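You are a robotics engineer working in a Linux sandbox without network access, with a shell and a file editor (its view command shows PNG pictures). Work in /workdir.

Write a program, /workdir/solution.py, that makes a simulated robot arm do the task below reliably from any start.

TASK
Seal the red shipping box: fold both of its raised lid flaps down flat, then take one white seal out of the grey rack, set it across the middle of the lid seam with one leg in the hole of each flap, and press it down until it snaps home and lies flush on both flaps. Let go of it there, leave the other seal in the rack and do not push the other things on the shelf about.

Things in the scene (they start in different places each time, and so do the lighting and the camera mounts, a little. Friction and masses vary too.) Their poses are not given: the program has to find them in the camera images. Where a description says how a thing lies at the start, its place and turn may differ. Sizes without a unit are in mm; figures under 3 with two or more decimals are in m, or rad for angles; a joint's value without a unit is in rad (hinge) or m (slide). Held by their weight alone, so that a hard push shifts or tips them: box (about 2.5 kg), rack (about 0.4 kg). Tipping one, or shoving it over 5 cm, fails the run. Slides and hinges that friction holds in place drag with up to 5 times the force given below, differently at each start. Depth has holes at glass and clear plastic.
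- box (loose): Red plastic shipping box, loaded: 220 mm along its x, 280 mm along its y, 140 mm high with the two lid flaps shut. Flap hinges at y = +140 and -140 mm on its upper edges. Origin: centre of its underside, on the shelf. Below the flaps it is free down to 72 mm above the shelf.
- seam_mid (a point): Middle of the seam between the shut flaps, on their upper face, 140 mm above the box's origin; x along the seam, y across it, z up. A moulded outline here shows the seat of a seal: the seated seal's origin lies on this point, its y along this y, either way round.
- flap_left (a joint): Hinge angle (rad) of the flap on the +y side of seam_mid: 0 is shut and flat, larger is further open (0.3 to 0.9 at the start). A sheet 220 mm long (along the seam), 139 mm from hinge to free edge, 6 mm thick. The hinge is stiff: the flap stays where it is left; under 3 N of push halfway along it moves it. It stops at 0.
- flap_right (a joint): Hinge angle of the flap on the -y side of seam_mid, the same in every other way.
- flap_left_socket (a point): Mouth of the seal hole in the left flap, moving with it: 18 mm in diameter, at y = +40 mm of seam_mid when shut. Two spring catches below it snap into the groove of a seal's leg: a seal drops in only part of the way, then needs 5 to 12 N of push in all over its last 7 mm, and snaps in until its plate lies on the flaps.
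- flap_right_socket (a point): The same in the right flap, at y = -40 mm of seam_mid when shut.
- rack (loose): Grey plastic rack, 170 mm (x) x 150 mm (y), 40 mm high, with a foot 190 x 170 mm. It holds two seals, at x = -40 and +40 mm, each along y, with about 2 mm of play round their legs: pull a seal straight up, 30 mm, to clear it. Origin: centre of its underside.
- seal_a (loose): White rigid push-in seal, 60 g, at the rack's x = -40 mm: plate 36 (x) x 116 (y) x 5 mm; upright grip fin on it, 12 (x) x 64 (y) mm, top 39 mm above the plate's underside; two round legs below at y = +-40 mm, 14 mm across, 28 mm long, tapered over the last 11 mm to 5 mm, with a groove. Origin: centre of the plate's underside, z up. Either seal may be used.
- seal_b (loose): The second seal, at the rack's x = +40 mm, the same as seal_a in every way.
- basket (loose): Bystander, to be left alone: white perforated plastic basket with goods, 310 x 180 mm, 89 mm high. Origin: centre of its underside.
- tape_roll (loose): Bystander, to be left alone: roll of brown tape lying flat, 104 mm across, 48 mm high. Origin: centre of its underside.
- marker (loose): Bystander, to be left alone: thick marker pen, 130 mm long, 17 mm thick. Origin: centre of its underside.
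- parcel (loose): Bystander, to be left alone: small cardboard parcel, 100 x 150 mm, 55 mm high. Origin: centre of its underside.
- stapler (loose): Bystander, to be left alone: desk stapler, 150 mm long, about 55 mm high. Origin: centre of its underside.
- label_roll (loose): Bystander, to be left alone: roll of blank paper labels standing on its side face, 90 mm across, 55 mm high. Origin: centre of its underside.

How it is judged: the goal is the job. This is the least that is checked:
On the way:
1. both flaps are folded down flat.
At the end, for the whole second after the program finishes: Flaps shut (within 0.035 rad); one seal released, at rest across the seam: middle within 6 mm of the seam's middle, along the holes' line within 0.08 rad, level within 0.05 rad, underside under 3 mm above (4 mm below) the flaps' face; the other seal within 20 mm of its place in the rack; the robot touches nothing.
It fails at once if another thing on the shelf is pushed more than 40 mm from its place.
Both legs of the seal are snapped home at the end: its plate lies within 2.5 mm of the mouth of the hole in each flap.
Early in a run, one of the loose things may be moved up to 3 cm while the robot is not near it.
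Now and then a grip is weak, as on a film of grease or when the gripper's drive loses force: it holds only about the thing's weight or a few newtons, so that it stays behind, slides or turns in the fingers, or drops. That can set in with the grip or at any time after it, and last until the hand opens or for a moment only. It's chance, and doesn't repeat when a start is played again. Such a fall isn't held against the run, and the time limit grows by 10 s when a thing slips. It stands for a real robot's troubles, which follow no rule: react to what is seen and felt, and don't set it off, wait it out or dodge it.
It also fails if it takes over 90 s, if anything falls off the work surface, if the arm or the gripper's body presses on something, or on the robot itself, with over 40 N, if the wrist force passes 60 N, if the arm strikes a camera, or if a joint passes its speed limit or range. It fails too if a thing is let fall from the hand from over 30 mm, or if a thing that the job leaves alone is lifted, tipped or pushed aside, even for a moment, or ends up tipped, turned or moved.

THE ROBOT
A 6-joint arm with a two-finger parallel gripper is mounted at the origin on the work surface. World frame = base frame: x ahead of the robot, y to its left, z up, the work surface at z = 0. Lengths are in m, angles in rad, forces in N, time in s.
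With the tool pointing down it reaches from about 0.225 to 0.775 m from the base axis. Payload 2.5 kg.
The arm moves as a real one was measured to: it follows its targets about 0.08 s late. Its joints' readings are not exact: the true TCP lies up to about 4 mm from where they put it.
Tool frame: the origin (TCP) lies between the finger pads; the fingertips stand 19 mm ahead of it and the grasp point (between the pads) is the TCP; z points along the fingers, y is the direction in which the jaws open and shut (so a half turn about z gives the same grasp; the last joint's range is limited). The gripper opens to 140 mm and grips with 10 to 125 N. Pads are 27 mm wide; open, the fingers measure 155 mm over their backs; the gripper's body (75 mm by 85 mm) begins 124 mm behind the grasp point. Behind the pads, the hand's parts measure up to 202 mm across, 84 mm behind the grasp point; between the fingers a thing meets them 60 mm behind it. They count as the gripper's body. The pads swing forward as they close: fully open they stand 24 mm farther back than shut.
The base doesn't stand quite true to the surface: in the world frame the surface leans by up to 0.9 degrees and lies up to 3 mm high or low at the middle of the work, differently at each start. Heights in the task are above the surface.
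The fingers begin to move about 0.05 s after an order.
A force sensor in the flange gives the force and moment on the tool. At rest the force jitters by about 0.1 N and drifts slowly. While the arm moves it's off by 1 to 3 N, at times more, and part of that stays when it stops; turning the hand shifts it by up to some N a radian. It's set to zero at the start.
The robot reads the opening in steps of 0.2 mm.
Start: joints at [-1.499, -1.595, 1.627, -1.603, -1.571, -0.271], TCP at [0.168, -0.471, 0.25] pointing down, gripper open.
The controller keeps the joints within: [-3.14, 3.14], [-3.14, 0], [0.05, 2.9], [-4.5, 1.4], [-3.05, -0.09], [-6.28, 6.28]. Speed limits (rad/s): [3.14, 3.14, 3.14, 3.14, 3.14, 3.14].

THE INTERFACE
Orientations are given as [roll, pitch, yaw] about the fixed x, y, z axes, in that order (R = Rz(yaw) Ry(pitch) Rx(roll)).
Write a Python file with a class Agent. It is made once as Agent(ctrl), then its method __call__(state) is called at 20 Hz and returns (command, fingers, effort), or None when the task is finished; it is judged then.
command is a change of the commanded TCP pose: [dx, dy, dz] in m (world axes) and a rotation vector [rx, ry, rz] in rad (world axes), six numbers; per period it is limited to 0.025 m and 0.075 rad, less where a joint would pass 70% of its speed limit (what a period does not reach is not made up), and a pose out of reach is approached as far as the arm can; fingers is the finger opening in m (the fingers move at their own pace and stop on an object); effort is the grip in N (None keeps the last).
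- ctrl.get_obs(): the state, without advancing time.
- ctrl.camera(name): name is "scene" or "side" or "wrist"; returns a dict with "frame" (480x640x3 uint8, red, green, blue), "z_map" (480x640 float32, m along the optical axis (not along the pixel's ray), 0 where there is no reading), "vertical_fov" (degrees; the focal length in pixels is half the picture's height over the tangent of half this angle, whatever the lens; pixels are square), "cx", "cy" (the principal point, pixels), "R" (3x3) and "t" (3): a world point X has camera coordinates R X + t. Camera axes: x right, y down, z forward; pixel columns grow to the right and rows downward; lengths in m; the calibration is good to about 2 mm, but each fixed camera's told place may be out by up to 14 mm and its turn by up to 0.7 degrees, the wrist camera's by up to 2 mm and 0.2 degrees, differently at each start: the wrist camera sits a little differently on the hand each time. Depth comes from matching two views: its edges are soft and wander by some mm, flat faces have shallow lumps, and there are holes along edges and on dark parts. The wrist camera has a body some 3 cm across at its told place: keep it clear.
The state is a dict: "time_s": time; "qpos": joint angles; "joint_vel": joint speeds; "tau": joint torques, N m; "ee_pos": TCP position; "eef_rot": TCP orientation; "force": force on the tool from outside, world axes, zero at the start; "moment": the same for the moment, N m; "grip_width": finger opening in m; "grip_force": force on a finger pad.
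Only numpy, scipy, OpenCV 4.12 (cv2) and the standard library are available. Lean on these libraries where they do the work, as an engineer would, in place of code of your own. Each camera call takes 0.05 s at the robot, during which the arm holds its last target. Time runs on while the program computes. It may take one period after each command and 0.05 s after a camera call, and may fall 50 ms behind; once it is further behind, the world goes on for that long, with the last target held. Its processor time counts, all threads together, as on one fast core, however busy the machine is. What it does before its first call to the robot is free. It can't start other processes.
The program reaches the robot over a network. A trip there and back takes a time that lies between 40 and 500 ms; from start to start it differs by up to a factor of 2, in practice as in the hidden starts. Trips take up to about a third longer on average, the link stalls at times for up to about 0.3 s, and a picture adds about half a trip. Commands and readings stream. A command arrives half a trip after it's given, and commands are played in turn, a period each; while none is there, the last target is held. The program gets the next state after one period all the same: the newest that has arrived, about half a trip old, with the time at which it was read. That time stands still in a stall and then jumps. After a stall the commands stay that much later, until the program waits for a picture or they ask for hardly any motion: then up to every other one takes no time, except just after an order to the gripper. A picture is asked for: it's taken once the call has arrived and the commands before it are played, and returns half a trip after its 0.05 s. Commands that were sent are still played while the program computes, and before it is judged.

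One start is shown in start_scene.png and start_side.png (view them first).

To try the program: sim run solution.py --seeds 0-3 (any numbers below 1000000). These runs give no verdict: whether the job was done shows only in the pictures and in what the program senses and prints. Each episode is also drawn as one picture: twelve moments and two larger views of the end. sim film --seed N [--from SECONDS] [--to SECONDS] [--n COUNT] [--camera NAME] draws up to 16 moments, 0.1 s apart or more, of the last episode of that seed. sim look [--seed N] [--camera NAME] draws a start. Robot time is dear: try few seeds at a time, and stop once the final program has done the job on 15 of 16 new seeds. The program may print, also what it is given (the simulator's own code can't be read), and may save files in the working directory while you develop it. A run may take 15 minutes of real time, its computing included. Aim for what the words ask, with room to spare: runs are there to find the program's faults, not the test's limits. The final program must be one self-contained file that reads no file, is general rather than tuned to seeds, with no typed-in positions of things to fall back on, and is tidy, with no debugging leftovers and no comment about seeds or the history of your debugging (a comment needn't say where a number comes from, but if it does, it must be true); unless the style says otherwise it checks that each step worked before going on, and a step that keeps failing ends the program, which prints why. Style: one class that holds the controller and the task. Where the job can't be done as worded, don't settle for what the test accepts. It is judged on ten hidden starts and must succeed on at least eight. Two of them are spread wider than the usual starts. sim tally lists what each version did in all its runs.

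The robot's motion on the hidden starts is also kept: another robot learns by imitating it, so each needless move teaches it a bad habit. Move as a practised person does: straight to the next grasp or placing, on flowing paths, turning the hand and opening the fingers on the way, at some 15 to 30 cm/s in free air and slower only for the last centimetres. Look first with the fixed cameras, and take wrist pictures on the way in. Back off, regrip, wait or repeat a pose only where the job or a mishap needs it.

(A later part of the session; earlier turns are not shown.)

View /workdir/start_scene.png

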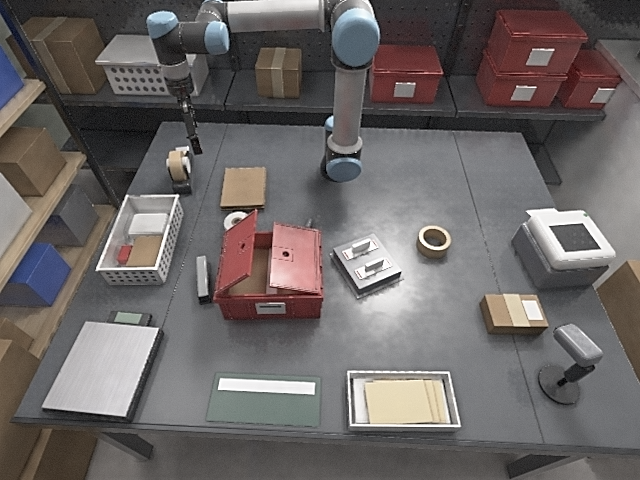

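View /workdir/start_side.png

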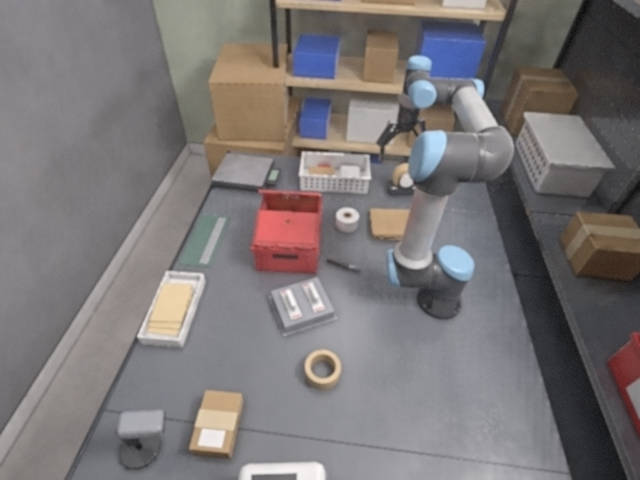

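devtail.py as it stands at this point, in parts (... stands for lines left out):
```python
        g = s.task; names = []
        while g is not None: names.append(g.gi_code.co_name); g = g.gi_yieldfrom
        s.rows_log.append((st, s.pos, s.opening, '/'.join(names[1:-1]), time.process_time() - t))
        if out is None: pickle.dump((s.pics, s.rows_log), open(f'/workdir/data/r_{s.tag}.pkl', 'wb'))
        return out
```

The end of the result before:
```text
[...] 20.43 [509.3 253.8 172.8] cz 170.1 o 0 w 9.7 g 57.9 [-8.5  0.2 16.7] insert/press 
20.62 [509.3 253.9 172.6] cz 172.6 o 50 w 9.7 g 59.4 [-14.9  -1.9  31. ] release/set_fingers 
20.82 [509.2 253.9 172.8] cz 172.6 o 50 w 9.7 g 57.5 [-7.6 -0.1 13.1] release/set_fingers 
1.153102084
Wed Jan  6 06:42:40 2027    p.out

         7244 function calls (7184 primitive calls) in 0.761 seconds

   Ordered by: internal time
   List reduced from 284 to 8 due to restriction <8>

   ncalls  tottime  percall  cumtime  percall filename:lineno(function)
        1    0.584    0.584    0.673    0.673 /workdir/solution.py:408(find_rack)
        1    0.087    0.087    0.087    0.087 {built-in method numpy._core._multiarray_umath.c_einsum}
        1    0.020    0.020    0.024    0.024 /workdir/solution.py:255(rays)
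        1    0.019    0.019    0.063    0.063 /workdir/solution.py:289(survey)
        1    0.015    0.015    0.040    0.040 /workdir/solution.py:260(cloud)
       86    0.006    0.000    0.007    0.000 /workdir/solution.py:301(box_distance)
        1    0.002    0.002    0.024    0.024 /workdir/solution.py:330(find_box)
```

```bash
cd /workdir; cat > solution.py <<'E'
"""Fold the red box's flaps shut, fetch a seal from the rack and snap it across the seam.

A fixed camera gives rough places; wrist pictures on the way in give exact ones.  Both flaps are
folded in one stroke, a finger on each.  The seal is lined up from one picture that shows both it
and the holes, so that the wrist camera's mounting error cancels.  After every try the seal is
looked at, and what follows depends on how it lies.

Lengths are in m, angles in rad, forces in N.  A pose is a pair (position, Rotation).
"""
from itertools import combinations

import cv2
import numpy as np
from numpy.lib.stride_tricks import sliding_window_view
from scipy.interpolate import BSpline
from scipy.ndimage import uniform_filter1d
from scipy.optimize import least_squares
from scipy.spatial.transform import Rotation

X, Y, Z = np.eye(3)
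PERIOD = 0.05
TRAVEL_SPEED, ACCELERATION, TURN_RATE = 0.28, 0.8, 1.2
ARM_STIFFNESS = 7000.0      # vertical stiffness in N/m, times the distance from the base axis
REACH, HAND_LENGTH = 0.79, 0.33     # of the wrist from the base axis, and of the TCP from the wrist

FULL_OPENING, FIN_OPENING, END_OPENING = 0.140, 0.050, 0.085
GRIP = 50.0
FINGERTIP = 0.019           # ahead of the TCP with the fingers shut
FINGER_LINK = 0.100         # radius of the arc that the pads swing on
PAD_HALF_WIDTH = 0.0135
TIP_GAP = 0.003             # left between the fingertips and what lies under them in a grasp

BOX_HALF_X, BOX_HALF_Y, BOX_HEIGHT = 0.110, 0.140, 0.140
FLAP_LENGTH, HOLE_Y, HOLE_RADIUS = 0.139, 0.040, 0.009
OVER_FLAPS = 0.165          # TCP height above the seam that clears a flap at any angle
PUSH_RADIUS = 0.115         # from a flap's hinge to the finger that folds it
STEEP_FLAP = 0.97           # beyond this the open fingers do not safely straddle a flap's edge

RACK_HALF_X, RACK_HALF_Y, RACK_HEIGHT, RACK_SLOT_X = 0.085, 0.075, 0.040, 0.040
PLATE_TOP, FIN_TOP, LEG_LENGTH = 0.005, 0.039, 0.028
MARK_Y = 0.052              # the red stripes across the ends of a seal's plate
ON_LEGS, ON_FIN = 1.07, 1.90    # lean of a fallen seal that rests on a plate edge and its legs, or its fin
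UPRIGHT = 0.45              # up to this lean a seal is taken by the flats of its fin

MAP_ORIGIN, MAP_CELL, MAP_SHAPE = np.array([-0.1, -0.8]), 0.005, (200, 320)
RACK_YAWS = np.radians(np.arange(-90, 90, 5))


class Agent:
    """The task is a generator that yields one command a period; a step that keeps failing raises RuntimeError."""

    def __init__(self, ctrl):
        cv2.setNumThreads(1)
        self.ctrl = ctrl
        self.rows, self.cols = np.mgrid[:480, :640].astype(np.float32)
        self.rack_templates = np.array([self.rack_template(yaw) for yaw in RACK_YAWS])
        self.state = ctrl.get_obs()
        self.pos = np.array(self.state["ee_pos"], float)            # commanded TCP pose
        self.rot = Rotation.from_euler("xyz", self.state["eef_rot"])
        self.opening = FULL_OPENING
        self.mount = None           # the tool's pose in the wrist camera's frame
        self.tip = FINGERTIP        # the same as the wrist camera measures it, set by touching the lid
        self.seam, self.box_yaw, self.lid_normal = None, None, Z
        self.rack, self.rack_yaw = None, None
        self.spare = None           # pose of the seal that stays in the rack
        self.held = None            # pose of the gripped seal in the tool frame
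        self.last_seen = None       # where the seal is, or was when the hand lost it
        self.task = self.run()

    def __call__(self, state):
        self.state = state
        try:
            return next(self.task, None)
        except RuntimeError as reason:
            print(f"Giving up: {reason}.")
            return None

    # ---------------------------------------------------------------- the task

    def run(self):
        self.note_camera_mount()
        self.locate_box_and_rack()
        yield from self.fold_flaps()
        seal = yield from self.approach_rack()
        for _ in range(6):
            if self.is_in_holes(seal):
                yield from self.push_home(seal)
            elif self.lean(seal) > (ON_LEGS + ON_FIN) / 2:
                yield from self.roll_over(seal)
            else:
                yield from self.place(seal)
            seal = yield from self.withdraw_and_look()
            if self.is_home(seal):
                print("The flaps are shut and the seal lies flush on them.")
                return
            print("The seal is not home yet: going on from where it lies.")
        raise RuntimeError("the seal is still not home after six tries")

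    def note_camera_mount(self):
        """Done with the arm at rest: later pictures catch it still moving, so the state does not match them."""
        view = self.look("wrist")
        self.mount = view["R"] @ self.pos + view["t"], Rotation.from_matrix(view["R"]) * self.rot

    def locate_box_and_rack(self):
        box = rack = None
        for camera in ("scene", "side"):
            survey = self.survey(self.look(camera))
            box, rack = box or self.find_box(*survey), rack or self.find_rack(*survey)
            if box and rack:
                (self.seam, self.box_yaw, _), (self.rack, self.rack_yaw) = box, rack
                return
        raise RuntimeError(f"the fixed cameras do not show the {'rack' if box else 'box'}")

    def fold_flaps(self):
        """Fold both flaps in one stroke, the fingers closing as they sink so that each follows its flap's arc."""
        via = (self.pos + self.seam) / 2
        via[:2] *= max(1.0, 0.38 / np.linalg.norm(via[:2]))        # keep away from the base
        via[2] = self.seam[2] + OVER_FLAPS + 0.02
        yield from self.glide([via, self.seam + OVER_FLAPS * Z], self.hand_along(self.box_yaw))
        for _ in range(3):
            for side, angle in zip((1, -1), self.measure_box()):
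                if angle > STEEP_FLAP:
                    yield from self.tip_flap_inward(side, angle)
            stroke = [self.seam + 0.13 * Z, self.seam + (FINGERTIP + 0.0025) * Z]
            for pos, rot in self.plan(stroke, self.hand_along(self.box_yaw), speed=0.15, end_speed=0.01):
                self.opening = self.arc_opening(pos[2] - self.seam[2])
                yield from self.send(pos, rot)
            drag = self.state["force"][2]
            touch = yield from self.press(drag + 8, min(drag + 26, 45), self.seam[2] + 0.008)
            if touch is not None and self.measure_lid(self.look("wrist")) < 0.025:
                self.tip = touch - self.seam[2] + self.swing(self.opening)
                return
            yield from self.glide([self.seam + OVER_FLAPS * Z])
            yield from self.set_fingers(FULL_OPENING)
        raise RuntimeError("the flaps do not fold flat")

    def tip_flap_inward(self, side, angle):
        """With shut fingers, push a steep flap down far enough for the open fingers to straddle it."""
        outward = side * self.heading(self.box_yaw + np.pi / 2)
        arc = [self.seam + (BOX_HALF_Y + 0.008 - PUSH_RADIUS * np.cos(a)) * outward + (PUSH_RADIUS * np.sin(a) + FINGERTIP) * Z
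               for a in np.linspace(angle + 0.2, STEEP_FLAP - 0.2, 4)]
        self.opening = 0.0
        yield from self.glide([np.r_[arc[0][:2], self.pos[2]] + 0.02 * outward, *arc], speed=0.12)
        yield from self.glide([self.pos + 0.06 * Z, self.seam + OVER_FLAPS * Z])
        yield from self.set_fingers(FULL_OPENING)

    def approach_rack(self):
        """Stop over a seal, the hand turned so that its camera will lead the way back, and return that seal's pose."""
        slots = [self.rack + side * RACK_SLOT_X * self.heading(self.rack_yaw) for side in (1, -1)]
        slot = min(slots, key=lambda place: np.linalg.norm(place[:2]) - 10 * min(self.distance_from_box(place), 0.11))
        to_box = (self.seam - slot) @ self.heading(self.rack_yaw + np.pi / 2)
        self.opening, self.last_seen = FIN_OPENING, slot
        yield from self.glide([self.pos + 0.10 * Z, slot + 0.145 * Z], self.down(self.rack_yaw + np.copysign(np.pi / 2, to_box)))
        seals = self.upright_seals(self.look("wrist"), slot)
        if not seals:
            return (yield from self.search())
        self.spare = next((seal for seal in seals if np.linalg.norm(seal[0] - seals[0][0]) > RACK_SLOT_X), None)
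        return seals[0]

    def place(self, seal):
        """Take the seal, line it up with the holes and press it in.  Returns early if the grip fails."""
        if not (yield from self.pick(seal, self.lean(seal))):
            return
        start, hand = self.pos, self.hand_for_seat()
        ahead, aside = np.cross(Z, hand.apply(Y)), hand.apply(Y)
        side = np.copysign(0.065, (self.pos - self.seam) @ aside)
        for attempt in range(3):
            shift = side * (-1) ** attempt if self.opening_needed(seal) == FIN_OPENING else 0.0
            lookout = self.seam - 0.065 * ahead + shift * aside + 0.10 * Z      # the holes show beside the plate from here
            top = np.r_[self.pos[:2], lookout[2] + 0.03]
            arrived = yield from self.glide([(self.pos + top) / 2, top, lookout], hand, until=lambda: self.is_slipping(start))
            if not arrived:
                yield from self.put_back(start)
                return
            view = self.look("wrist")
            if self.measure_lid(view) > 0.035:
                continue
            if self.find_holes(view) and self.measure_held_seal(view) and (yield from self.insert()):
                return
        raise RuntimeError("the seal cannot be lined up with the holes")

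    def pick(self, seal, roll):
        """Grip a seal that is to be rolled `roll` toward upright; False if the grip is not firm."""
        self.opening = self.opening_needed(seal)
        grasp, hand = self.grasp_pose(seal, roll)
        if self.lean(seal) > UPRIGHT:
            back = grasp - 0.12 * hand.apply(Z)
            yield from self.glide([np.r_[back[:2], self.pos[2]], back], hand)
            view = self.look("wrist")
            seal = self.fit_shape(self.near_seal(self.raised_points(view)[0], seal), [seal]) or seal
            grasp, hand = self.grasp_pose(seal, roll)
            self.check_room(view, grasp, hand)
        yield from self.glide([grasp - 0.05 * hand.apply(Z), grasp], hand, speed=0.2)
        self.held = hand.inv().apply(seal[0] - grasp), hand.inv() * seal[1]
        self.last_seen = seal[0]
        opening = self.opening
        for _ in range(2):
            if (yield from self.set_fingers(0.0)):
                return self.has_seal()
            yield from self.set_fingers(opening)
        return False

    def put_back(self, start):
        """After a slip on the way up: if the seal is still in the hand, set it down where it came from."""
        yield from self.settle()
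        if self.has_seal():
            yield from self.glide([np.r_[start[:2], self.pos[2]], start + 0.04 * Z], speed=0.2, until=lambda: not self.has_seal())
        if self.has_seal():
            yield from self.press(8, 42, start[2])
            self.last_seen = self.pos + self.rot.apply(self.held[0])

    def insert(self):
        """Lower the legs into the holes and press; False if they were stopped on the way in."""
        hand = self.hand_for_seat()
        seat = self.seam - hand.apply(self.held[0])
        entry = seat + (LEG_LENGTH + 0.002) * Z
        if not (yield from self.glide([entry + 0.04 * Z, entry], hand, speed=0.2, end_speed=0.015, until=lambda: not self.has_seal())):
            return True
        self.last_seen = self.seam
        touch = yield from self.press(22, 46, seat[2] + 0.005)
        if touch is None:
            touch = yield from self.press(22, 33, seat[2] - 0.035)
        return touch is None or touch < seat[2] + LEG_LENGTH - 0.010 or not self.has_seal()

    def push_home(self, seal):
        """Press on the fin of a seal that stands in the holes but has not snapped in."""
        top = seal[0] + (FIN_TOP + self.tip) * Z
        self.last_seen = self.seam
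        yield from self.set_fingers(0.0)
        yield from self.glide([top + 0.02 * Z, top + 0.004 * Z], self.hand_along(self.box_yaw + np.pi / 2), speed=0.15)
        yield from self.press(28, 38, self.seam[2] + FIN_TOP + self.tip - 0.006)

    def roll_over(self, seal):
        """Turn a seal that rests on its fin onto its legs, from where it can be stood upright in one grasp."""
        roll = self.lean(seal) - ON_LEGS
        if not (yield from self.pick(seal, roll)):
            return
        turn = Rotation.from_rotvec(-roll * self.lean_axis(seal))
        rest = seal[0] - (turn * self.rot).apply(self.held[0]) - 0.003 * Z
        yield from self.glide([self.pos + 0.015 * Z], speed=0.1)
        yield from self.glide([rest + 0.015 * Z], turn * self.rot)
        yield from self.settle()
        yield from self.press(self.state["force"][2] + 3, 25, rest[2] - 0.006)

    def withdraw_and_look(self):
        """Let go, back off and return the seal's pose."""
        height = max(self.last_seen[2] + 0.10, self.seam[2] + 0.04)
        yield from self.set_fingers(END_OPENING if self.state["grip_width"] > 0.04 else FIN_OPENING)
        if self.pos[2] < height:
            back = self.pos - 0.05 * self.rot.apply(Z)
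            yield from self.glide([back, np.r_[self.last_seen[:2], height + 0.005]], self.hand_along(self.hand_yaw()))
        view = self.look("wrist")
        seals = self.upright_seals(view, self.last_seen)
        if not seals:
            return (yield from self.search())
        if self.is_in_holes(seals[0]):
            self.measure_lid(view)
        return seals[0]

    def search(self):
        """Look down from above where the seal was lost, then from farther back and farther on."""
        self.opening = FULL_OPENING
        ahead = self.heading(self.hand_yaw())
        for shift in (-0.05, -0.16, 0.06):
            over = np.r_[self.last_seen[:2], self.seam[2] + 0.15] + shift * ahead
            yield from self.glide([np.r_[self.pos[:2], over[2]], over], self.hand_along(self.hand_yaw()))
            view = self.look("wrist")
            seal = self.fallen_seal(view) or next(iter(self.upright_seals(view, self.last_seen)), None)
            if seal:
                return seal
        raise RuntimeError("the seal cannot be found")

    # ---------------------------------------------------------------- how the seal lies and how to hold it

    def has_seal(self):
        return self.state["grip_width"] > 0.006

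    def is_slipping(self, start):
        """The seal is gone, or the grip has weakened while going back is still the short way to set it down."""
        weak = self.state["grip_force"] < 0.3 * GRIP and np.linalg.norm((self.pos - start)[:2]) < 0.03
        return weak or not self.has_seal()

    def is_in_holes(self, seal):
        offset = seal[0] - self.seam
        turn = abs(seal[1].apply(Y) @ self.heading(self.box_yaw))
        return np.linalg.norm(offset[:2]) < 0.007 and offset[2] < 0.02 and turn < 0.1 and self.lean(seal) < 0.3

    def is_home(self, seal):
        legs = seal[0] + seal[1].apply([HOLE_Y * Y, -HOLE_Y * Y])
        return self.is_in_holes(seal) and np.all((legs - self.seam) @ self.lid_normal < 0.0015)

    @staticmethod
    def lean(seal):
        """The seal's roll about its long axis, away from upright."""
        across, _, up = seal[1].as_matrix()[2]
        return np.arctan2(abs(across), up)

    @staticmethod
    def lean_axis(seal):
        """The seal's long axis, pointed so that its lean is a positive turn about it."""
        return seal[1].apply(Y) * (1 if seal[1].apply(X)[2] < 0 else -1)

    def opening_needed(self, seal):
        return END_OPENING if self.lean(seal) > UPRIGHT else FIN_OPENING

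    def grasp_pose(self, seal, roll):
        """An upright seal is taken deep on the flats of its fin, a fallen one by the fin's ends with the hand tilted."""
        origin, frame = seal
        fin = frame.apply(Z)
        if self.lean(seal) <= UPRIGHT:
            hand = self.least_turn([frame * self.down(yaw) for yaw in (np.pi / 2, -np.pi / 2)])
            return origin + (PLATE_TOP + TIP_GAP + self.tip) * fin, hand
        axis, outward = self.lean_axis(seal), np.r_[origin[:2], 0] / np.linalg.norm(origin[:2])
        tilt = roll / 2             # as far one way now as the other way after the roll
        if roll > 0.9:
            tilt -= 0.26 * (fin @ outward)      # lean toward the base, where the arm reaches
        off_fin = self.lean(seal) - tilt
        fingers = -Rotation.from_rotvec(-off_fin * axis).apply(fin)
        jaws = axis if np.cross(axis, fingers) @ outward > 0 else -axis
        hand = Rotation.from_matrix(np.column_stack([np.cross(jaws, fingers), jaws, fingers]))
        middle = origin + 0.025 * fin
        to_plate = (0.025 - PLATE_TOP - TIP_GAP - PAD_HALF_WIDTH * np.sin(off_fin)) / max(np.cos(off_fin), 0.1)
        to_ground = (middle[2] - self.lowest_point(seal) - 0.002 - PAD_HALF_WIDTH * np.sin(tilt)) / np.cos(tilt)
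        return middle + (min(to_plate, to_ground, 0.012) - self.tip + self.swing(0.064)) * fingers, hand

    @staticmethod
    def lowest_point(seal):
        corners = [(side * x, 0, z) for side in (1, -1) for x, z in ((0.018, 0), (0.018, PLATE_TOP), (0.006, FIN_TOP))]
        return seal[0][2] + seal[1].apply(corners)[:, 2].min()

    def check_room(self, view, grasp, hand):
        if np.linalg.norm((grasp - HAND_LENGTH * hand.apply(Z))[:2]) > REACH:
            raise RuntimeError("the fallen seal is out of reach")
        x, y, behind = (values.ravel() for values in np.mgrid[-1:1:3j, -1:1:3j, 0.03:0.2:0.01])
        outline = grasp + hand.apply(np.column_stack([0.03 * x, np.interp(behind, (0.03, 0.08), (0.06, 0.09)) * y, -behind]))
        if any(point[2] < self.seam[2] + 0.003 and self.distance_from_box(point) < 0.005 for point in outline):
            raise RuntimeError("the fallen seal lies too close to the box for the hand")

    def hand_for_seat(self):
        """The hand's orientation that holds the seal flat on the lid and across the seam."""
        lid = Rotation.align_vectors([self.lid_normal, self.heading(self.box_yaw)], [Z, X], weights=[np.inf, 1])[0]
        return self.least_turn([lid * Rotation.from_rotvec(turn * Z) * self.held[1].inv() for turn in (0, np.pi)])

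    # ---------------------------------------------------------------- motion

    def send(self, pos, rot):
        command = np.concatenate([pos - self.pos, (rot * self.rot.inv()).as_rotvec()])
        self.pos, self.rot = pos, rot
        yield command, self.opening, GRIP

    def plan(self, points, rot=None, speed=TRAVEL_SPEED, end_speed=0.0):
        """Poses, a period apart, along the smooth curve that has `points` as its control polygon."""
        points = np.array([self.pos, *points])
        degree = min(2, len(points) - 1)
        knots = np.r_[[0] * degree, np.linspace(0, 1, len(points) - degree + 1), [1] * degree]
        curve = BSpline(knots, points, degree)(np.linspace(0, 1, 200))
        s = np.r_[0, np.cumsum(np.linalg.norm(np.diff(curve, axis=0), axis=1) + 1e-8)]
        share, spin = s / s[-1], ((self.rot if rot is None else rot) * self.rot.inv()).as_rotvec()
        v = np.minimum(speed, np.sqrt(np.minimum(2 * ACCELERATION * s, end_speed ** 2 + 2 * ACCELERATION * (s[-1] - s))))
        t = np.r_[0, np.cumsum(np.maximum(2 * np.diff(s) / (v[1:] + v[:-1]), np.diff(share) * np.linalg.norm(spin) / TURN_RATE))]
        times = np.linspace(0, t[-1], int(np.ceil(t[-1] / PERIOD)) + 1)
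        samples = np.column_stack([np.interp(np.r_[times, t[-1]], t, column) for column in (*curve.T, share)])
        return [(row[:3], Rotation.from_rotvec(row[3] * spin) * self.rot) for row in uniform_filter1d(samples, 3, axis=0, mode="nearest")]

    def glide(self, points, rot=None, until=None, **pace):
        """Follow a planned curve; if `until()` comes true on the way, note the place, brake and return False."""
        for pos, turned in self.plan(points, rot, **pace):
            step = pos - self.pos
            yield from self.send(pos, turned)
            if until and until():
                self.last_seen = np.r_[self.state["ee_pos"][:2], self.last_seen[2]]
                for share in (0.7, 0.4, 0.1):
                    yield from self.send(self.pos + share * step, self.rot)
                return False
        return True

    def settle(self):
        """Hold until the readings have caught up with the command."""
        for _ in range(20):
            if np.linalg.norm(self.state["ee_pos"] - self.pos) < 0.001 and np.abs(self.state["joint_vel"]).max() < 0.03:
                return
            yield from self.send(self.pos, self.rot)

    def press(self, force, limit, floor):
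        """Sink until the upward force reaches `force`, ease off and return the height of contact; None at `floor`.

        The arm gives like a spring, so keeping the command only a little below the measured height
        holds the force near `limit` at most, however late the readings are.
        """
        lead = limit * np.linalg.norm(self.pos[:2]) / ARM_STIFFNESS
        deadline = self.state["time_s"] + 10
        while self.state["force"][2] < force and self.state["time_s"] < deadline:
            if self.pos[2] <= floor:
                return None
            step = np.clip(self.pos[2] - self.state["ee_pos"][2] + lead, 0, lead / 4)
            yield from self.send(self.pos - step * Z, self.rot)
        touch = self.state["ee_pos"][2]
        rise = (touch - self.pos[2]) / 2
        for _ in range(2):
            yield from self.send(self.pos + rise * Z, self.rot)
        return touch

    def set_fingers(self, opening):
        """Order the fingers and wait until they are clear of the thing, or grip it firmly, or are shut."""
        self.opening = opening
        deadline = self.state["time_s"] + 1.0
        while self.state["time_s"] < deadline:
            yield from self.send(self.pos, self.rot)
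            width, force = self.state["grip_width"], self.state["grip_force"]
            if (width > opening - 0.02 and force < 1) if opening else (force > 0.6 * GRIP or width < 0.002):
                return True
        return False

    @staticmethod
    def swing(opening):
        """How much farther back the fingertips stand at this opening than when shut."""
        return FINGER_LINK * (1 - np.sqrt(1 - max(opening / 2 / FINGER_LINK - 0.05, 0) ** 2))

    def arc_opening(self, height):
        """The opening that puts each fingertip on its flap's arc with the TCP this high above the seam."""
        opening = self.opening
        for _ in range(3):
            tip = height - FINGERTIP + self.swing(opening)
            opening = min(FULL_OPENING, 2 * (BOX_HALF_Y - np.sqrt(max(PUSH_RADIUS ** 2 - tip ** 2, 0))))
        return opening

    @staticmethod
    def heading(yaw):
        return np.array([np.cos(yaw), np.sin(yaw), 0.0])

    @staticmethod
    def down(yaw):
        return Rotation.from_euler("xyz", [np.pi, 0.0, yaw])

    def hand_yaw(self):
        return self.rot.as_euler("xyz")[2]

    def least_turn(self, orientations):
        return min(orientations, key=lambda rot: (rot * self.rot.inv()).magnitude())

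    def hand_along(self, yaw):
        """Pointing down with the tool's x along this line, whichever way round is the smaller turn."""
        return self.least_turn([self.down(yaw), self.down(yaw + np.pi)])

    # ---------------------------------------------------------------- pictures and point clouds

    def look(self, camera):
        view = dict(self.ctrl.camera(camera))
        view["f"] = 240 / np.tan(np.radians(view["vertical_fov"]) / 2)
        return view

    def unproject(self, view, pixels, depth):
        """World points of these pixels (an index into the picture) at this depth."""
        x, y = (self.cols[pixels] - view["cx"]) / view["f"], (self.rows[pixels] - view["cy"]) / view["f"]
        seen = np.stack([x * depth, y * depth, np.broadcast_to(depth, x.shape)], -1).astype(np.float32)
        to_world = np.column_stack([view["R"].T, -view["R"].T @ view["t"]])
        return cv2.transform(seen.reshape(1, -1, 3), to_world).reshape(seen.shape)

    def cloud(self, view, step):
        """World points and colours of every step-th pixel that has a depth."""
        pixels = np.s_[::step, ::step]
        depth = view["z_map"][pixels]
        return self.unproject(view, pixels, depth)[depth > 0], view["frame"][pixels][depth > 0]

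    @staticmethod
    def is_red(rgb):
        r, g, b = np.moveaxis(rgb, -1, 0).astype(np.float32)
        return (r > 1.25 * np.maximum(g, b) + 4) & (g - b < 0.25 * (r - b))

    @staticmethod
    def is_grey(rgb, brightness=0):
        r, g, b = np.moveaxis(rgb, -1, 0).astype(np.float32)
        return (np.minimum(np.minimum(r, g), b) > 0.78 * np.maximum(np.maximum(r, g), b) - 4) & (g >= brightness)

    @staticmethod
    def fit_plane(points, bands):
        """(a, b, c) of z = a x + b y + c through the points near z = 0, within ever narrower bands; or None."""
        points = points[::len(points) // 1500 + 1]
        plane = np.zeros(3)
        basis = np.column_stack([points[:, :2], np.ones(len(points))])
        for band in bands:
            near = np.abs(points[:, 2] - basis @ plane) < band
            if near.sum() < 20:
                return None
            plane = np.linalg.lstsq(basis[near], points[near, 2], rcond=None)[0]
        return plane

    def survey(self, view):
        """A fixed camera's points over the work surface with z as height above it, their colours and map cells."""
        points, rgb = self.cloud(view, 1)
        i, j = (np.floor((points[:, axis] - MAP_ORIGIN[axis]) / MAP_CELL).astype(int) for axis in (0, 1))
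        keep = (i >= 0) & (i < MAP_SHAPE[0]) & (j >= 0) & (j < MAP_SHAPE[1]) & (np.abs(points[:, 2] - 0.12) < 0.18)
        points = points[keep]
        surface = self.fit_plane(points, (0.04, 0.02, 0.01, 0.006))
        if surface is not None:
            points[:, 2] -= surface[0] * points[:, 0] + surface[1] * points[:, 1] + surface[2]
        return points, rgb[keep], (i * MAP_SHAPE[1] + j)[keep]

    # ---------------------------------------------------------------- seeing the box

    def distance_from_box(self, point):
        local = Rotation.from_rotvec(-self.box_yaw * Z).apply(point - self.seam)
        return np.linalg.norm(np.maximum(np.abs(local[:2]) - (BOX_HALF_X, BOX_HALF_Y), 0))

    @staticmethod
    def box_misfit(params, points):
        """Distance of each point from the walls and flaps of a box with this seam middle, yaw and flap angles."""
        dx, dy, h = (points - params[:3]).T
        yaw, left, right = params[3:]
        u, v = dx * np.cos(yaw) + dy * np.sin(yaw), dy * np.cos(yaw) - dx * np.sin(yaw)
        past_end, from_hinge = np.abs(u) - BOX_HALF_X, BOX_HALF_Y - np.abs(v)
        wall = np.hypot(np.maximum(past_end, -from_hinge), np.maximum(h, 0))
        angle = np.where(v > 0, left, right)
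        along, above = from_hinge * np.cos(angle) + h * np.sin(angle), h * np.cos(angle) - from_hinge * np.sin(angle)
        flap = np.sqrt(above ** 2 + np.maximum(past_end, 0) ** 2 + (along - np.clip(along, 0, FLAP_LENGTH)) ** 2)
        return np.minimum(wall, flap)

    def fit_box(self, points, yaws=None):
        """Seam middle, yaw and (left, right) flap angles of the box that these red points lie on, or None."""
        if len(points) < 400:
            return None
        points = points[::len(points) // 400]
        centre, _, angle = cv2.minAreaRect(np.ascontiguousarray(points[:, :2]))
        fits = []
        for yaw in yaws or np.radians([angle, angle - 90]):
            across, h = (points[:, :2] - centre) @ self.heading(yaw + np.pi / 2)[:2], points[:, 2] - BOX_HEIGHT
            slope = np.arctan2(h, BOX_HALF_Y - np.abs(across))
            angles = [np.median(np.r_[0, slope[(side * across > 0) & (h > 0.015)]]) for side in (1, -1)]
            fits.append(least_squares(self.box_misfit, [*centre, BOX_HEIGHT, yaw, *angles], args=(points,), loss="soft_l1",
                                      f_scale=0.003, x_scale=[1, 1, 1, 10, 10, 10], max_nfev=15, ftol=1e-3))
        best = min(fits, key=lambda fit: fit.cost + 0.1 * abs(fit.x[2] - BOX_HEIGHT))
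        return (best.x[:3], best.x[3], best.x[4:]) if np.median(best.fun) < 0.008 else None

    def find_box(self, points, rgb, cells):
        red = self.is_red(rgb) & (points[:, 2] > 0.03)
        mask = np.zeros(MAP_SHAPE, np.uint8)
        mask.flat[cells[red]] = 1
        labels = cv2.connectedComponents(cv2.dilate(mask, np.ones((3, 3), np.uint8)))[1].flat[cells[red]]
        return self.fit_box(points[red][labels == np.bincount(labels, minlength=1).argmax()])

    def measure_box(self):
        """Refine the box's pose from a wrist picture and return its flap angles."""
        for _ in range(2):
            points, rgb = self.cloud(self.look("wrist"), 4)
            offset = points - self.seam
            near = (np.abs(offset[:, 2] - 0.05) < 0.09) & (np.linalg.norm(offset[:, :2], axis=1) < 0.24)
            box = self.fit_box(points[near & self.is_red(rgb)], [self.box_yaw])
            if box:
                self.seam, self.box_yaw, angles = box
                return angles
        raise RuntimeError("the wrist camera does not show the box")

    def measure_lid(self, view):
        """Refine the lid's height and normal.  Returns the sum of the flap angles, in which the surface's lean cancels."""
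        frame = Rotation.from_rotvec(self.box_yaw * Z)
        points, rgb = self.cloud(view, 4)
        local = frame.inv().apply(points[self.is_red(rgb)] - self.seam)
        left, right = (self.fit_plane(local[(np.abs(local[:, 0]) < 0.09) & (np.abs(side * local[:, 1] - 0.07) < 0.05)],
                                      (0.012, 0.003, 0.0015)) for side in (1, -1))
        if left is None or right is None:
            return np.inf
        a, b, height = (left + right) / 2
        self.seam, self.lid_normal = self.seam + height * Z, frame.apply([-a, -b, 1.0])
        return right[1] - left[1]

    def find_holes(self, view):
        """Refine the seam's middle and yaw from the pair of dark discs in a top view of the lid; False if not seen."""
        cell, half = 0.0005, 180
        dx, dy = np.mgrid[-half:half + 1, -half:half + 1] * cell
        grid = self.seam + np.dstack([dx, dy, -dx * self.lid_normal[0] - dy * self.lid_normal[1]])
        x, y, z = cv2.split(cv2.transform(np.float32(grid), np.column_stack([view["R"], view["t"]])))
        pixels = np.float32(x / z * view["f"] + view["cx"]), np.float32(y / z * view["f"] + view["cy"])
        shade = np.log(cv2.remap(np.float32(view["frame"][..., 0]), *pixels, cv2.INTER_LINEAR) + 10)
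        on_lid = np.abs(cv2.remap(view["z_map"], *pixels, cv2.INTER_NEAREST) - z) < 0.004
        level = np.median(np.r_[0, shade[on_lid]])
        radius = np.hypot(*np.mgrid[-23:24, -23:24]) * cell - HOLE_RADIUS
        rim, inside = (radius >= 0) & (radius < 0.0025), (radius < 0) & (radius > -0.0025)
        contrast = cv2.filter2D(np.clip(shade, level - 0.6, level + 0.2), -1, np.float32(rim / rim.sum() - inside / inside.sum()))
        holes = []
        for i, j in np.argwhere((contrast == cv2.dilate(contrast, np.ones((21, 21)))) & (contrast > 0.06)):
            distance = np.hypot(dx - dx[i, j], dy - dy[i, j])
            if on_lid[distance < 0.005].mean() < 0.5 and on_lid[np.abs(distance - 0.0135) < 0.0015].mean() > 0.6:
                holes.append((contrast[i, j], grid[i, j]))
        for (_, a), (_, b) in combinations(sorted(holes, key=lambda hole: -hole[0]), 2):
            turn = (np.arctan2(a[1] - b[1], a[0] - b[0]) - self.box_yaw) % np.pi - np.pi / 2
            if abs(np.linalg.norm(a - b) - 2 * HOLE_Y) < 0.003 and abs(turn) < 0.35:
                self.seam, self.box_yaw = (a + b) / 2, self.box_yaw + turn
                return True
        return False

    # ---------------------------------------------------------------- seeing the rack and the seals

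    @staticmethod
    def rack_template(yaw):
        """Weights for the three layers of find_rack: a deck with two fins on it and bare surface around."""
        dx, dy = np.mgrid[-28:29, -28:29] * MAP_CELL
        u, v = np.abs(dx * np.cos(yaw) + dy * np.sin(yaw)), np.abs(dy * np.cos(yaw) - dx * np.sin(yaw))
        outside = np.maximum(u - RACK_HALF_X, v - RACK_HALF_Y)
        fins = (np.abs(u - RACK_SLOT_X) < 0.009) & (v < 0.032)
        fins, deck, ring = (mask / mask.sum() for mask in (fins, (outside < 0) & ~fins, (outside > 0.005) & (outside < 0.025)))
        return np.float32([deck - ring, 0.7 * fins - deck, 0.3 * ring - deck])

    def find_rack(self, points, rgb, cells):
        """Middle of the rack's top and its yaw, or None."""
        h, grey = points[:, 2], self.is_grey(rgb)
        count = np.maximum(np.bincount(cells, minlength=np.prod(MAP_SHAPE)), 1)
        flags = grey & (np.abs(h - RACK_HEIGHT) < 0.012), grey & (h > 0.055) & (h < 0.09), h < 0.018
        layers = np.float32([np.bincount(cells, flag, len(count)) / count for flag in flags]).reshape(3, *MAP_SHAPE)
        deck, fins = (cv2.blur(layer, (25, 25))[::2, ::2] for layer in layers[:2])
        places = 2 * np.argwhere((deck > 0.25) & (fins > 0.02))
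        margin = (self.rack_templates.shape[-1] // 2,) * 2
        windows = sliding_window_view(np.pad(layers, ((0, 0), margin, margin)), self.rack_templates.shape[1:])[0]
        templates = self.rack_templates.reshape(len(RACK_YAWS), -1)
        score = np.array([np.einsum("tk,k->t", templates, windows[i, j].ravel()) for i, j in places])
        if score.max(initial=0) < 0.8:
            return None
        place, turn = np.unravel_index(score.argmax(), score.shape)
        return np.r_[MAP_ORIGIN + (places[place] + 0.5) * MAP_CELL, RACK_HEIGHT], RACK_YAWS[turn]

    def find_marks(self, view):
        """Centre and direction of each whole red stripe in a wrist picture."""
        _, labels, stats, _ = cv2.connectedComponentsWithStats(self.is_red(view["frame"]).astype(np.uint8), connectivity=4)
        marks = []
        for label in np.flatnonzero((stats[:, cv2.CC_STAT_AREA] > 80) & (stats[:, cv2.CC_STAT_AREA] < 1500)):
            blob = labels == label
            depth = view["z_map"][blob]
            if np.count_nonzero(depth) < 20:
                continue
            points = self.unproject(view, blob, np.median(depth[depth > 0])).astype(float)
            variance, axes = np.linalg.eigh(np.cov(points.T))
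            width, length = np.sqrt(12 * np.abs(variance[1:]))
            if 0.027 < length < 0.033 and 0.004 < width < 0.009:
                marks.append((points.mean(axis=0), axes[:, 2]))
        return marks

    def fit_upright(self, points, mark, along, marks):
        """Pose of the roughly upright seal that stretches from its stripe `mark` in the direction `along`, or None."""
        along = next((other - mark for other, _ in marks if np.linalg.norm(other - mark - 2 * MARK_Y * along) < 0.015), along)
        points, normal = points[np.linalg.norm(points - mark, axis=1) < 0.12], Z
        for band in (0.008, 0.003, 0.0015):
            frame = Rotation.align_vectors([normal, along], [Z, Y], weights=[np.inf, 1])[0]
            origin = mark + frame.apply([0, MARK_Y, -PLATE_TOP])
            local = frame.inv().apply(points - origin)
            x, y = np.abs(local[:, :2]).T
            plate, fin = (x < 0.014) & (y > 0.038) & (y < 0.053), (x < 0.0035) & (y < 0.027)
            local[:, 2] -= np.where(fin, FIN_TOP, PLATE_TOP)
            plane = self.fit_plane(local[plate | fin], (band,))
            if plane is None:
                return None
            normal = frame.apply([-plane[0], -plane[1], 1.0])
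        if np.count_nonzero(fin & (np.abs(local[:, 2]) < 0.003)) < 10:
            return None
        return origin + plane[2] * frame.apply(Z), frame

    def upright_seals(self, view, place):
        """Poses of the upright seals in a wrist picture other than the spare, the nearest to `place` first."""
        points, rgb = self.cloud(view, 2)
        points, marks = points[self.is_grey(rgb, 100)], self.find_marks(view)
        seals = (self.fit_upright(points, mark, side * np.cross(across, Z), marks) for mark, across in marks for side in (1, -1))
        seals = [seal for seal in seals if seal and not (self.spare and np.linalg.norm(seal[0] - self.spare[0]) < 0.025)]
        return sorted(seals, key=lambda seal: np.linalg.norm(seal[0] - place))

    @staticmethod
    def seal_distance(points, seal):
        """Signed distance of each point from the surface of a seal at this pose."""
        x, y, z = seal[1].inv().apply(points - seal[0]).T
        x, y = np.abs(x), np.abs(y)
        leg_radius = np.interp(z, (-LEG_LENGTH, -0.017), (0.0025, 0.007))
        plate = np.array([x - 0.018, y - 0.058, np.abs(z - PLATE_TOP / 2) - PLATE_TOP / 2])
        fin = np.array([x - 0.006, y - 0.032, np.abs(z - FIN_TOP / 2) - FIN_TOP / 2])
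        legs = np.array([np.hypot(x, y - HOLE_Y) - leg_radius, np.abs(z + LEG_LENGTH / 2) - LEG_LENGTH / 2])
        return np.min([np.linalg.norm(np.maximum(part, 0), axis=0) + np.minimum(part.max(axis=0), 0) for part in (plate, fin, legs)], axis=0)

    def near_seal(self, points, seal):
        return points[self.seal_distance(points, seal) < 0.010]

    def fit_shape(self, points, guesses):
        """The pose, started from each guess, that best lays a seal's surface on the points; None if none fits."""
        if len(points) < 100:
            return None
        points = points[::len(points) // 300 + 1]

        def pose(change, guess):
            return guess[0] + change[:3], Rotation.from_rotvec(change[3:]) * guess[1]

        fits = [least_squares(lambda change, guess: self.seal_distance(points, pose(change, guess)), np.zeros(6), args=(guess,),
                              loss="soft_l1", f_scale=0.001, x_scale=[1, 1, 1, 30, 30, 30], max_nfev=25, ftol=1e-3) for guess in guesses]
        best, guess = min(zip(fits, guesses), key=lambda pair: pair[0].cost)
        return pose(best.x, guess) if np.percentile(np.abs(best.fun), 70) < 0.002 else None

    def raised_points(self, view):
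        """Whitish points on narrow things that stand out from what they lie on, and the number of each one's blob."""
        pixels = np.s_[::2, ::2]
        depth = view["z_map"][pixels]
        points = self.unproject(view, pixels, depth)
        height = cv2.medianBlur(np.where(depth > 0, points[..., 2], np.float32(1)), 3)
        ground = cv2.morphologyEx(height, cv2.MORPH_OPEN, cv2.getStructuringElement(cv2.MORPH_ELLIPSE, (41, 41)))
        raised = (depth > 0) & (points[..., 2] > ground + 0.004) & (points[..., 2] < self.seam[2] + 0.07)
        raised &= self.is_grey(view["frame"][pixels], 90)
        if self.spare:
            raised[raised] = self.seal_distance(points[raised], self.spare) > 0.005
        labels = cv2.connectedComponents(cv2.dilate(raised.astype(np.uint8), np.ones((3, 3), np.uint8)))[1]
        return points[raised].astype(float), labels[raised]

    def fallen_seal(self, view):
        """Pose of a seal that lies any way up in a wrist picture, or None."""
        points, labels = self.raised_points(view)
        blobs = [points[labels == label] for label in np.flatnonzero(np.bincount(labels) > 200)]
        for blob in sorted(blobs, key=lambda blob: np.linalg.norm((blob.mean(axis=0) - self.last_seen)[:2])):
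            variance, axes = np.linalg.eigh(np.cov(blob[:, :2].T))
            if not 0.08 < np.sqrt(12 * variance[1]) < 0.14:
                continue
            yaw = np.arctan2(axes[1, 1], axes[0, 1]) - np.pi / 2
            frames = [Rotation.from_euler("yz", [lean, yaw]) for lean in (0, ON_LEGS, -ON_LEGS, ON_FIN, -ON_FIN)]
            seal = self.fit_shape(blob, [(blob.mean(axis=0) - 0.007 * Z - frame.apply(0.011 * Z), frame) for frame in frames])
            if seal:
                return seal
        return None

    def measure_held_seal(self, view):
        """Update the seal's pose in the hand; the pads leave it free to slide and to turn about their own line only."""
        tcp, hand = (self.mount[0] - view["t"]) @ view["R"], Rotation.from_matrix(view["R"].T) * self.mount[1]
        expected = tcp + hand.apply(self.held[0]), hand * self.held[1]
        seal = next((seal for seal in self.upright_seals(view, expected[0]) if np.linalg.norm(seal[0] - expected[0]) < 0.04), None)
        if seal is None:
            points, rgb = self.cloud(view, 2)
            local = hand.inv().apply(points - tcp)
            finger = (np.abs(local[:, 0]) < 0.02) & (local[:, 2] < self.tip) & (np.abs(local[:, 1]) > self.state["grip_width"] / 2)
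            close = (np.linalg.norm(points - expected[0], axis=1) < 0.075) & (local[:, 2] > -0.03)
            seal = self.fit_shape(points[self.is_grey(rgb, 100) & close & ~finger], [expected])
        if seal is None:
            return False
        before, now = self.held[1].apply(Z), (hand.inv() * seal[1]).apply(Z)
        turn = np.arctan2(np.cross(before, now)[1], before @ now)
        self.held = hand.inv().apply(seal[0] - tcp), Rotation.from_rotvec(turn * Y) * self.held[1]
        return True
E
cat > devtail.py <<'E'


import pickle, time, os
np.set_printoptions(precision=4, suppress=True, linewidth=200)
_A = Agent
def _p(seal): return None if seal is None else (seal[0], seal[1].as_euler('yxz').round(2))
class Agent(_A):
    def __init__(s, ctrl):
        s.n = 0; s.tag = None; s.rows_log = []; s.pics = []; s.where = ''
        super().__init__(ctrl)
    def say(s, *a): print('%.1f' % s.state['time_s'], *a)
    def look(s, cam):
        v = super().look(cam)
        if s.tag is None and cam == 'scene': s.tag = '%04d' % (abs(v['t'][0] * 1e5) % 1e4); print('tag', s.tag)
        s.pics.append(dict(v, cam=cam, state=s.state, pos=s.pos, rot=s.rot.as_matrix(), seam=s.seam, box_yaw=s.box_yaw, spare=s.spare, held=s.held, last_seen=s.last_seen))
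        return v
    def measure_box(s):
        r = super().measure_box(); s.say('box', s.seam, round(s.box_yaw,2), r); return r
    def measure_held_seal(s, v):
        r = super().measure_held_seal(v); s.say('held', r, s.held[0], s.held[1].apply(Z)); return r
    def find_holes(s, v):
        b = s.seam; r = super().find_holes(v); s.say('holes', r, s.seam - b); return r
    def is_home(s, seal):
        s.say('pic', len(s.pics)-1, 'seal', _p(seal), 'rel', seal[0] - s.seam, 'legs', (seal[0] + seal[1].apply([HOLE_Y * Y, -HOLE_Y * Y]) - s.seam) @ s.lid_normal)
        return super().is_home(seal)
    def fit_shape(s, p, g):
        r = super().fit_shape(p, g); s.say('shape', len(p), len(g), _p(r), r and np.percentile(abs(s.seal_distance(p, r)), 70).round(4)); return r
    def tamper(s, out): return out
    def __call__(s, st):
        t = time.process_time()
        try: out = super().__call__(st)
        except Exception:
            import traceback; print(traceback.format_exc()); out = None
        g = s.task; names = []
        while g is not None: names.append(g.gi_code.co_name); g = g.gi_yieldfrom
        s.where = '/'.join(names[1:-1])
        s.rows_log.append((st, s.pos, s.opening, s.where, time.process_time() - t))
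        if out is None:
            print('end %.1f' % st['time_s'], 'weak', [round(r[0]['time_s'],1) for r in s.rows_log if r[2] == 0 and r[3].startswith(('place/glide','place/insert')) and r[0]['grip_force'] < 42][:6])
            pickle.dump((s.pics, s.rows_log), open(f'/workdir/data/r_{s.tag}.pkl', 'wb'))
            return None
        return s.tamper(out)
E
cat > drop.py <<'E'
    def tamper(s, out):
        # open the fingers once, part of the way to the box, to try the recovery
        if not hasattr(s, 'dropped'): s.dropped = 0
        if s.where == 'place/glide' and s.dropped < 1:
            d = np.linalg.norm((s.pos - s.seam)[:2])
            if d < DROP_AT: s.dropped = 1; s.say('DROP', s.pos)
        if 1 <= s.dropped <= 2:
            s.dropped += 1
            return out[0], 0.03, out[2]
        return out
E
sed 's/^E$//' drop.py > d1.py; echo "DROP_AT=0.115" >> d1.py; sh go.sh 30-32 d1.py
```

```text
seed 30: ran (61.81 s, 0.23 s of it while the program computed)
  peaks (forces smoothed over 0.04 s; joint_speed as a share of its limit): {'wrist_N': 29.52, 'joint_speed': 0.46}
  printed:
    tag 5186
    2.8 box [ 0.5574 -0.2543  0.1429] 0.06 [0.7444 0.5881]
    12.8 DROP [ 0.4899 -0.1673  0.242 ]
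    13.1 holes True [ 0.0145  0.013  -0.0001]
    13.1 shape 1135 1 None None
    13.1 held False [ 0.    -0.     0.027] [ 0.  0. -1.]
    15.0 shape 957 5 (array([ 0.2655, -0.192 ,  0.0161]), array([ 1.83, -0.01,  0.24])) 0.0018
    15.0 pic 7 seal (array([ 0.2655, -0.192 ,  0.0161]), array([ 1.83, -0.01,  0.24])) rel [-0.3065  0.0493 -0.1249] legs [-0.122  -0.1227]
    The seal is not home yet: going on from where it lies.
    17.1 shape 1460 1 (array([ 0.2661, -0.1929,  0.0169]), array([ 1.87, -0.01,  0.24])) 0.001
    26.9 shape 1015 5 (array([ 0.2814, -0.189 ,  0.0142]), array([1.85, 0.  , 0.24])) 0.0016
    26.9 pic 10 seal (array([ 0.2814, -0.189 ,  0.0142]), array([1.85, 0.  , 0.24])) rel [-0.2905  0.0523 -0.1268] legs [-0.1237 -0.1249]
    The seal is not home yet: going on from where it lies.
    28.6 shape 1483 1 (array([ 0.2821, -0.191 ,  0.0172]), array([ 1.88, -0.01,  0.23])) 0.001
    37.5 shape 979 5 (array([ 0.2985, -0.1856,  0.0149]), array([1.86, 0.  , 0.22])) 0.0016
    37.5 pic 13 seal (array([ 0.2985, -0.1856,  0.0149]), array([1.86, 0.  , 0.22])) rel [-0.2734  0.0556 -0.1262] legs [-0.123  -0.1244]
    The seal is not home yet: going on from where it lies.
    39.2 shape 1513 1 (array([ 0.3   , -0.1896,  0.0174]), array([ 1.88, -0.02,  0.21])) 0.001
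    47.9 shape 988 5 (array([ 0.3152, -0.183 ,  0.0149]), array([ 1.85, -0.01,  0.21])) 0.0014
    47.9 pic 16 seal (array([ 0.3152, -0.183 ,  0.0149]), array([ 1.85, -0.01,  0.21])) rel [-0.2567  0.0583 -0.1262] legs [-0.1237 -0.1238]
    The seal is not home yet: going on from where it lies.
    49.5 shape 1500 1 (array([ 0.3163, -0.1851,  0.0176]), array([ 1.88, -0.01,  0.2 ])) 0.001
    58.4 shape 958 5 (array([ 0.3327, -0.1804,  0.0153]), array([ 1.87, -0.02,  0.19])) 0.0014
    58.4 pic 19 seal (array([ 0.3327, -0.1804,  0.0153]), array([ 1.87, -0.02,  0.19])) rel [-0.2392  0.0609 -0.1258] legs [-0.1238 -0.1231]
    The seal is not home yet: going on from where it lies.
    60.0 shape 1519 1 (array([ 0.3335, -0.1821,  0.018 ]), array([ 1.89, -0.01,  0.2 ])) 0.0011
    Giving up: the fallen seal lies too close to the box for the hand.
    end 60.0 weak [13.0, 13.1, 13.1, 13.5, 13.5, 13.6]
seed 31: ran (61.88 s, 0.41 s of it while the program computed)
  peaks (forces smoothed over 0.04 s; joint_speed as a share of its limit): {'wrist_N': 26.71, 'joint_speed': 0.39}
  printed:
    tag 7555
    3.8 box [0.5665 0.183  0.1451] -0.02 [0.4745 0.2991]
    12.7 DROP [0.5011 0.0941 0.2452]
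    13.1 holes True [-0.0007  0.0045 -0.    ]
    13.1 shape 1138 1 None None
    13.1 held False [-0.     -0.      0.0264] [ 0.  0. -1.]
    15.1 shape 976 5 (array([0.3845, 0.1124, 0.0182]), array([-1.9 , -0.01,  0.85])) 0.0015
    15.1 pic 7 seal (array([0.3845, 0.1124, 0.0182]), array([-1.9 , -0.01,  0.85])) rel [-0.1812 -0.0751 -0.1249] legs [-0.1225 -0.1224]
    The seal is not home yet: going on from where it lies.
    16.8 shape 1586 1 (array([0.3835, 0.1126, 0.0167]), array([-1.89, -0.  ,  0.85])) 0.0012
    23.8 shape 949 5 (array([0.3876, 0.1131, 0.0167]), array([-1.86,  0.01,  0.84])) 0.0017
    23.8 pic 10 seal (array([0.3876, 0.1131, 0.0167]), array([-1.86,  0.01,  0.84])) rel [-0.1781 -0.0744 -0.1264] legs [-0.1233 -0.1248]
    The seal is not home yet: going on from where it lies.
    25.1 shape 1609 1 (array([0.3866, 0.1159, 0.0167]), array([-1.89, -0.  ,  0.84])) 0.0011
    33.0 shape 976 5 (array([0.3932, 0.1149, 0.0173]), array([-1.88, -0.  ,  0.84])) 0.0017
    33.0 pic 13 seal (array([0.3932, 0.1149, 0.0173]), array([-1.88, -0.  ,  0.84])) rel [-0.1725 -0.0726 -0.1258] legs [-0.1231 -0.1239]
    The seal is not home yet: going on from where it lies.
    34.4 shape 1591 1 (array([0.3921, 0.1181, 0.0168]), array([-1.89, -0.01,  0.85])) 0.0012
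    40.8 shape 959 5 (array([0.3931, 0.113 , 0.0173]), array([-1.87, -0.03,  0.86])) 0.0016
    40.8 pic 16 seal (array([0.3931, 0.113 , 0.0173]), array([-1.87, -0.03,  0.86])) rel [-0.1727 -0.0745 -0.1259] legs [-0.1242 -0.123 ]
    The seal is not home yet: going on from where it lies.
    42.2 shape 1602 1 (array([0.393 , 0.1154, 0.017 ]), array([-1.9 , -0.01,  0.87])) 0.0011
    50.2 shape 954 5 (array([0.3844, 0.0995, 0.0174]), array([-1.87, -0.03,  0.85])) 0.0015
    50.2 pic 19 seal (array([0.3844, 0.0995, 0.0174]), array([-1.87, -0.03,  0.85])) rel [-0.1813 -0.088  -0.1258] legs [-0.1242 -0.1225]
    The seal is not home yet: going on from where it lies.
    51.6 shape 1602 1 (array([0.3845, 0.1014, 0.0168]), array([-1.9 , -0.  ,  0.84])) 0.0011
    60.0 shape 922 5 (array([0.3801, 0.0891, 0.0173]), array([-1.87, -0.02,  0.79])) 0.0015
    60.0 pic 22 seal (array([0.3801, 0.0891, 0.0173]), array([-1.87, -0.02,  0.79])) rel [-0.1856 -0.0984 -0.1259] legs [-0.1238 -0.1231]
    The seal is not home yet: going on from where it lies.
    Giving up: the seal is still not home after six tries.
    end 60.0 weak [13.0, 13.1, 13.5, 13.6, 13.6]
seed 32: ran (17.27 s, 0.3 s of it while the program computed)
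  peaks (forces smoothed over 0.04 s; joint_speed as a share of its limit): {'wrist_N': 24.03, 'joint_speed': 0.7}
  printed:
    tag 7601
    4.0 box [0.5472 0.2828 0.1419] -0.11 [0.3899 0.3166]
    12.0 DROP [0.5977 0.1861 0.2446]
    12.3 holes True [-0.0038  0.0027 -0.    ]
    12.3 shape 1115 1 (array([0.6457, 0.2184, 0.1635]), array([ 0.7 , -0.18,  2.94])) 0.0019
    12.3 held True [0.0142 0.0401 0.0788] [-0.1131  0.     -0.9936]
    14.0 shape 931 5 (array([0.7237, 0.1751, 0.0201]), array([ 1.93, -0.01,  1.12])) 0.0014
    14.0 pic 7 seal (array([0.7237, 0.1751, 0.0201]), array([ 1.93, -0.01,  1.12])) rel [ 0.1802 -0.1104 -0.1211] legs [-0.1224 -0.1224]
    The seal is not home yet: going on from where it lies.
    15.6 shape 1661 1 (array([0.7244, 0.1792, 0.0348]), array([ 1.89, -0.01,  1.11])) 0.0016
    Giving up: the fallen seal is out of reach.
    end 15.6 weak [12.2, 12.2, 12.3, 12.3, 12.6, 12.6]
seed 30 drawn, picture: /workdir/pics/film_23_30.png
seed 31 drawn, picture: /workdir/pics/film_23_31.png
seed 32 drawn, picture: /workdir/pics/film_23_32.png
3 run
```

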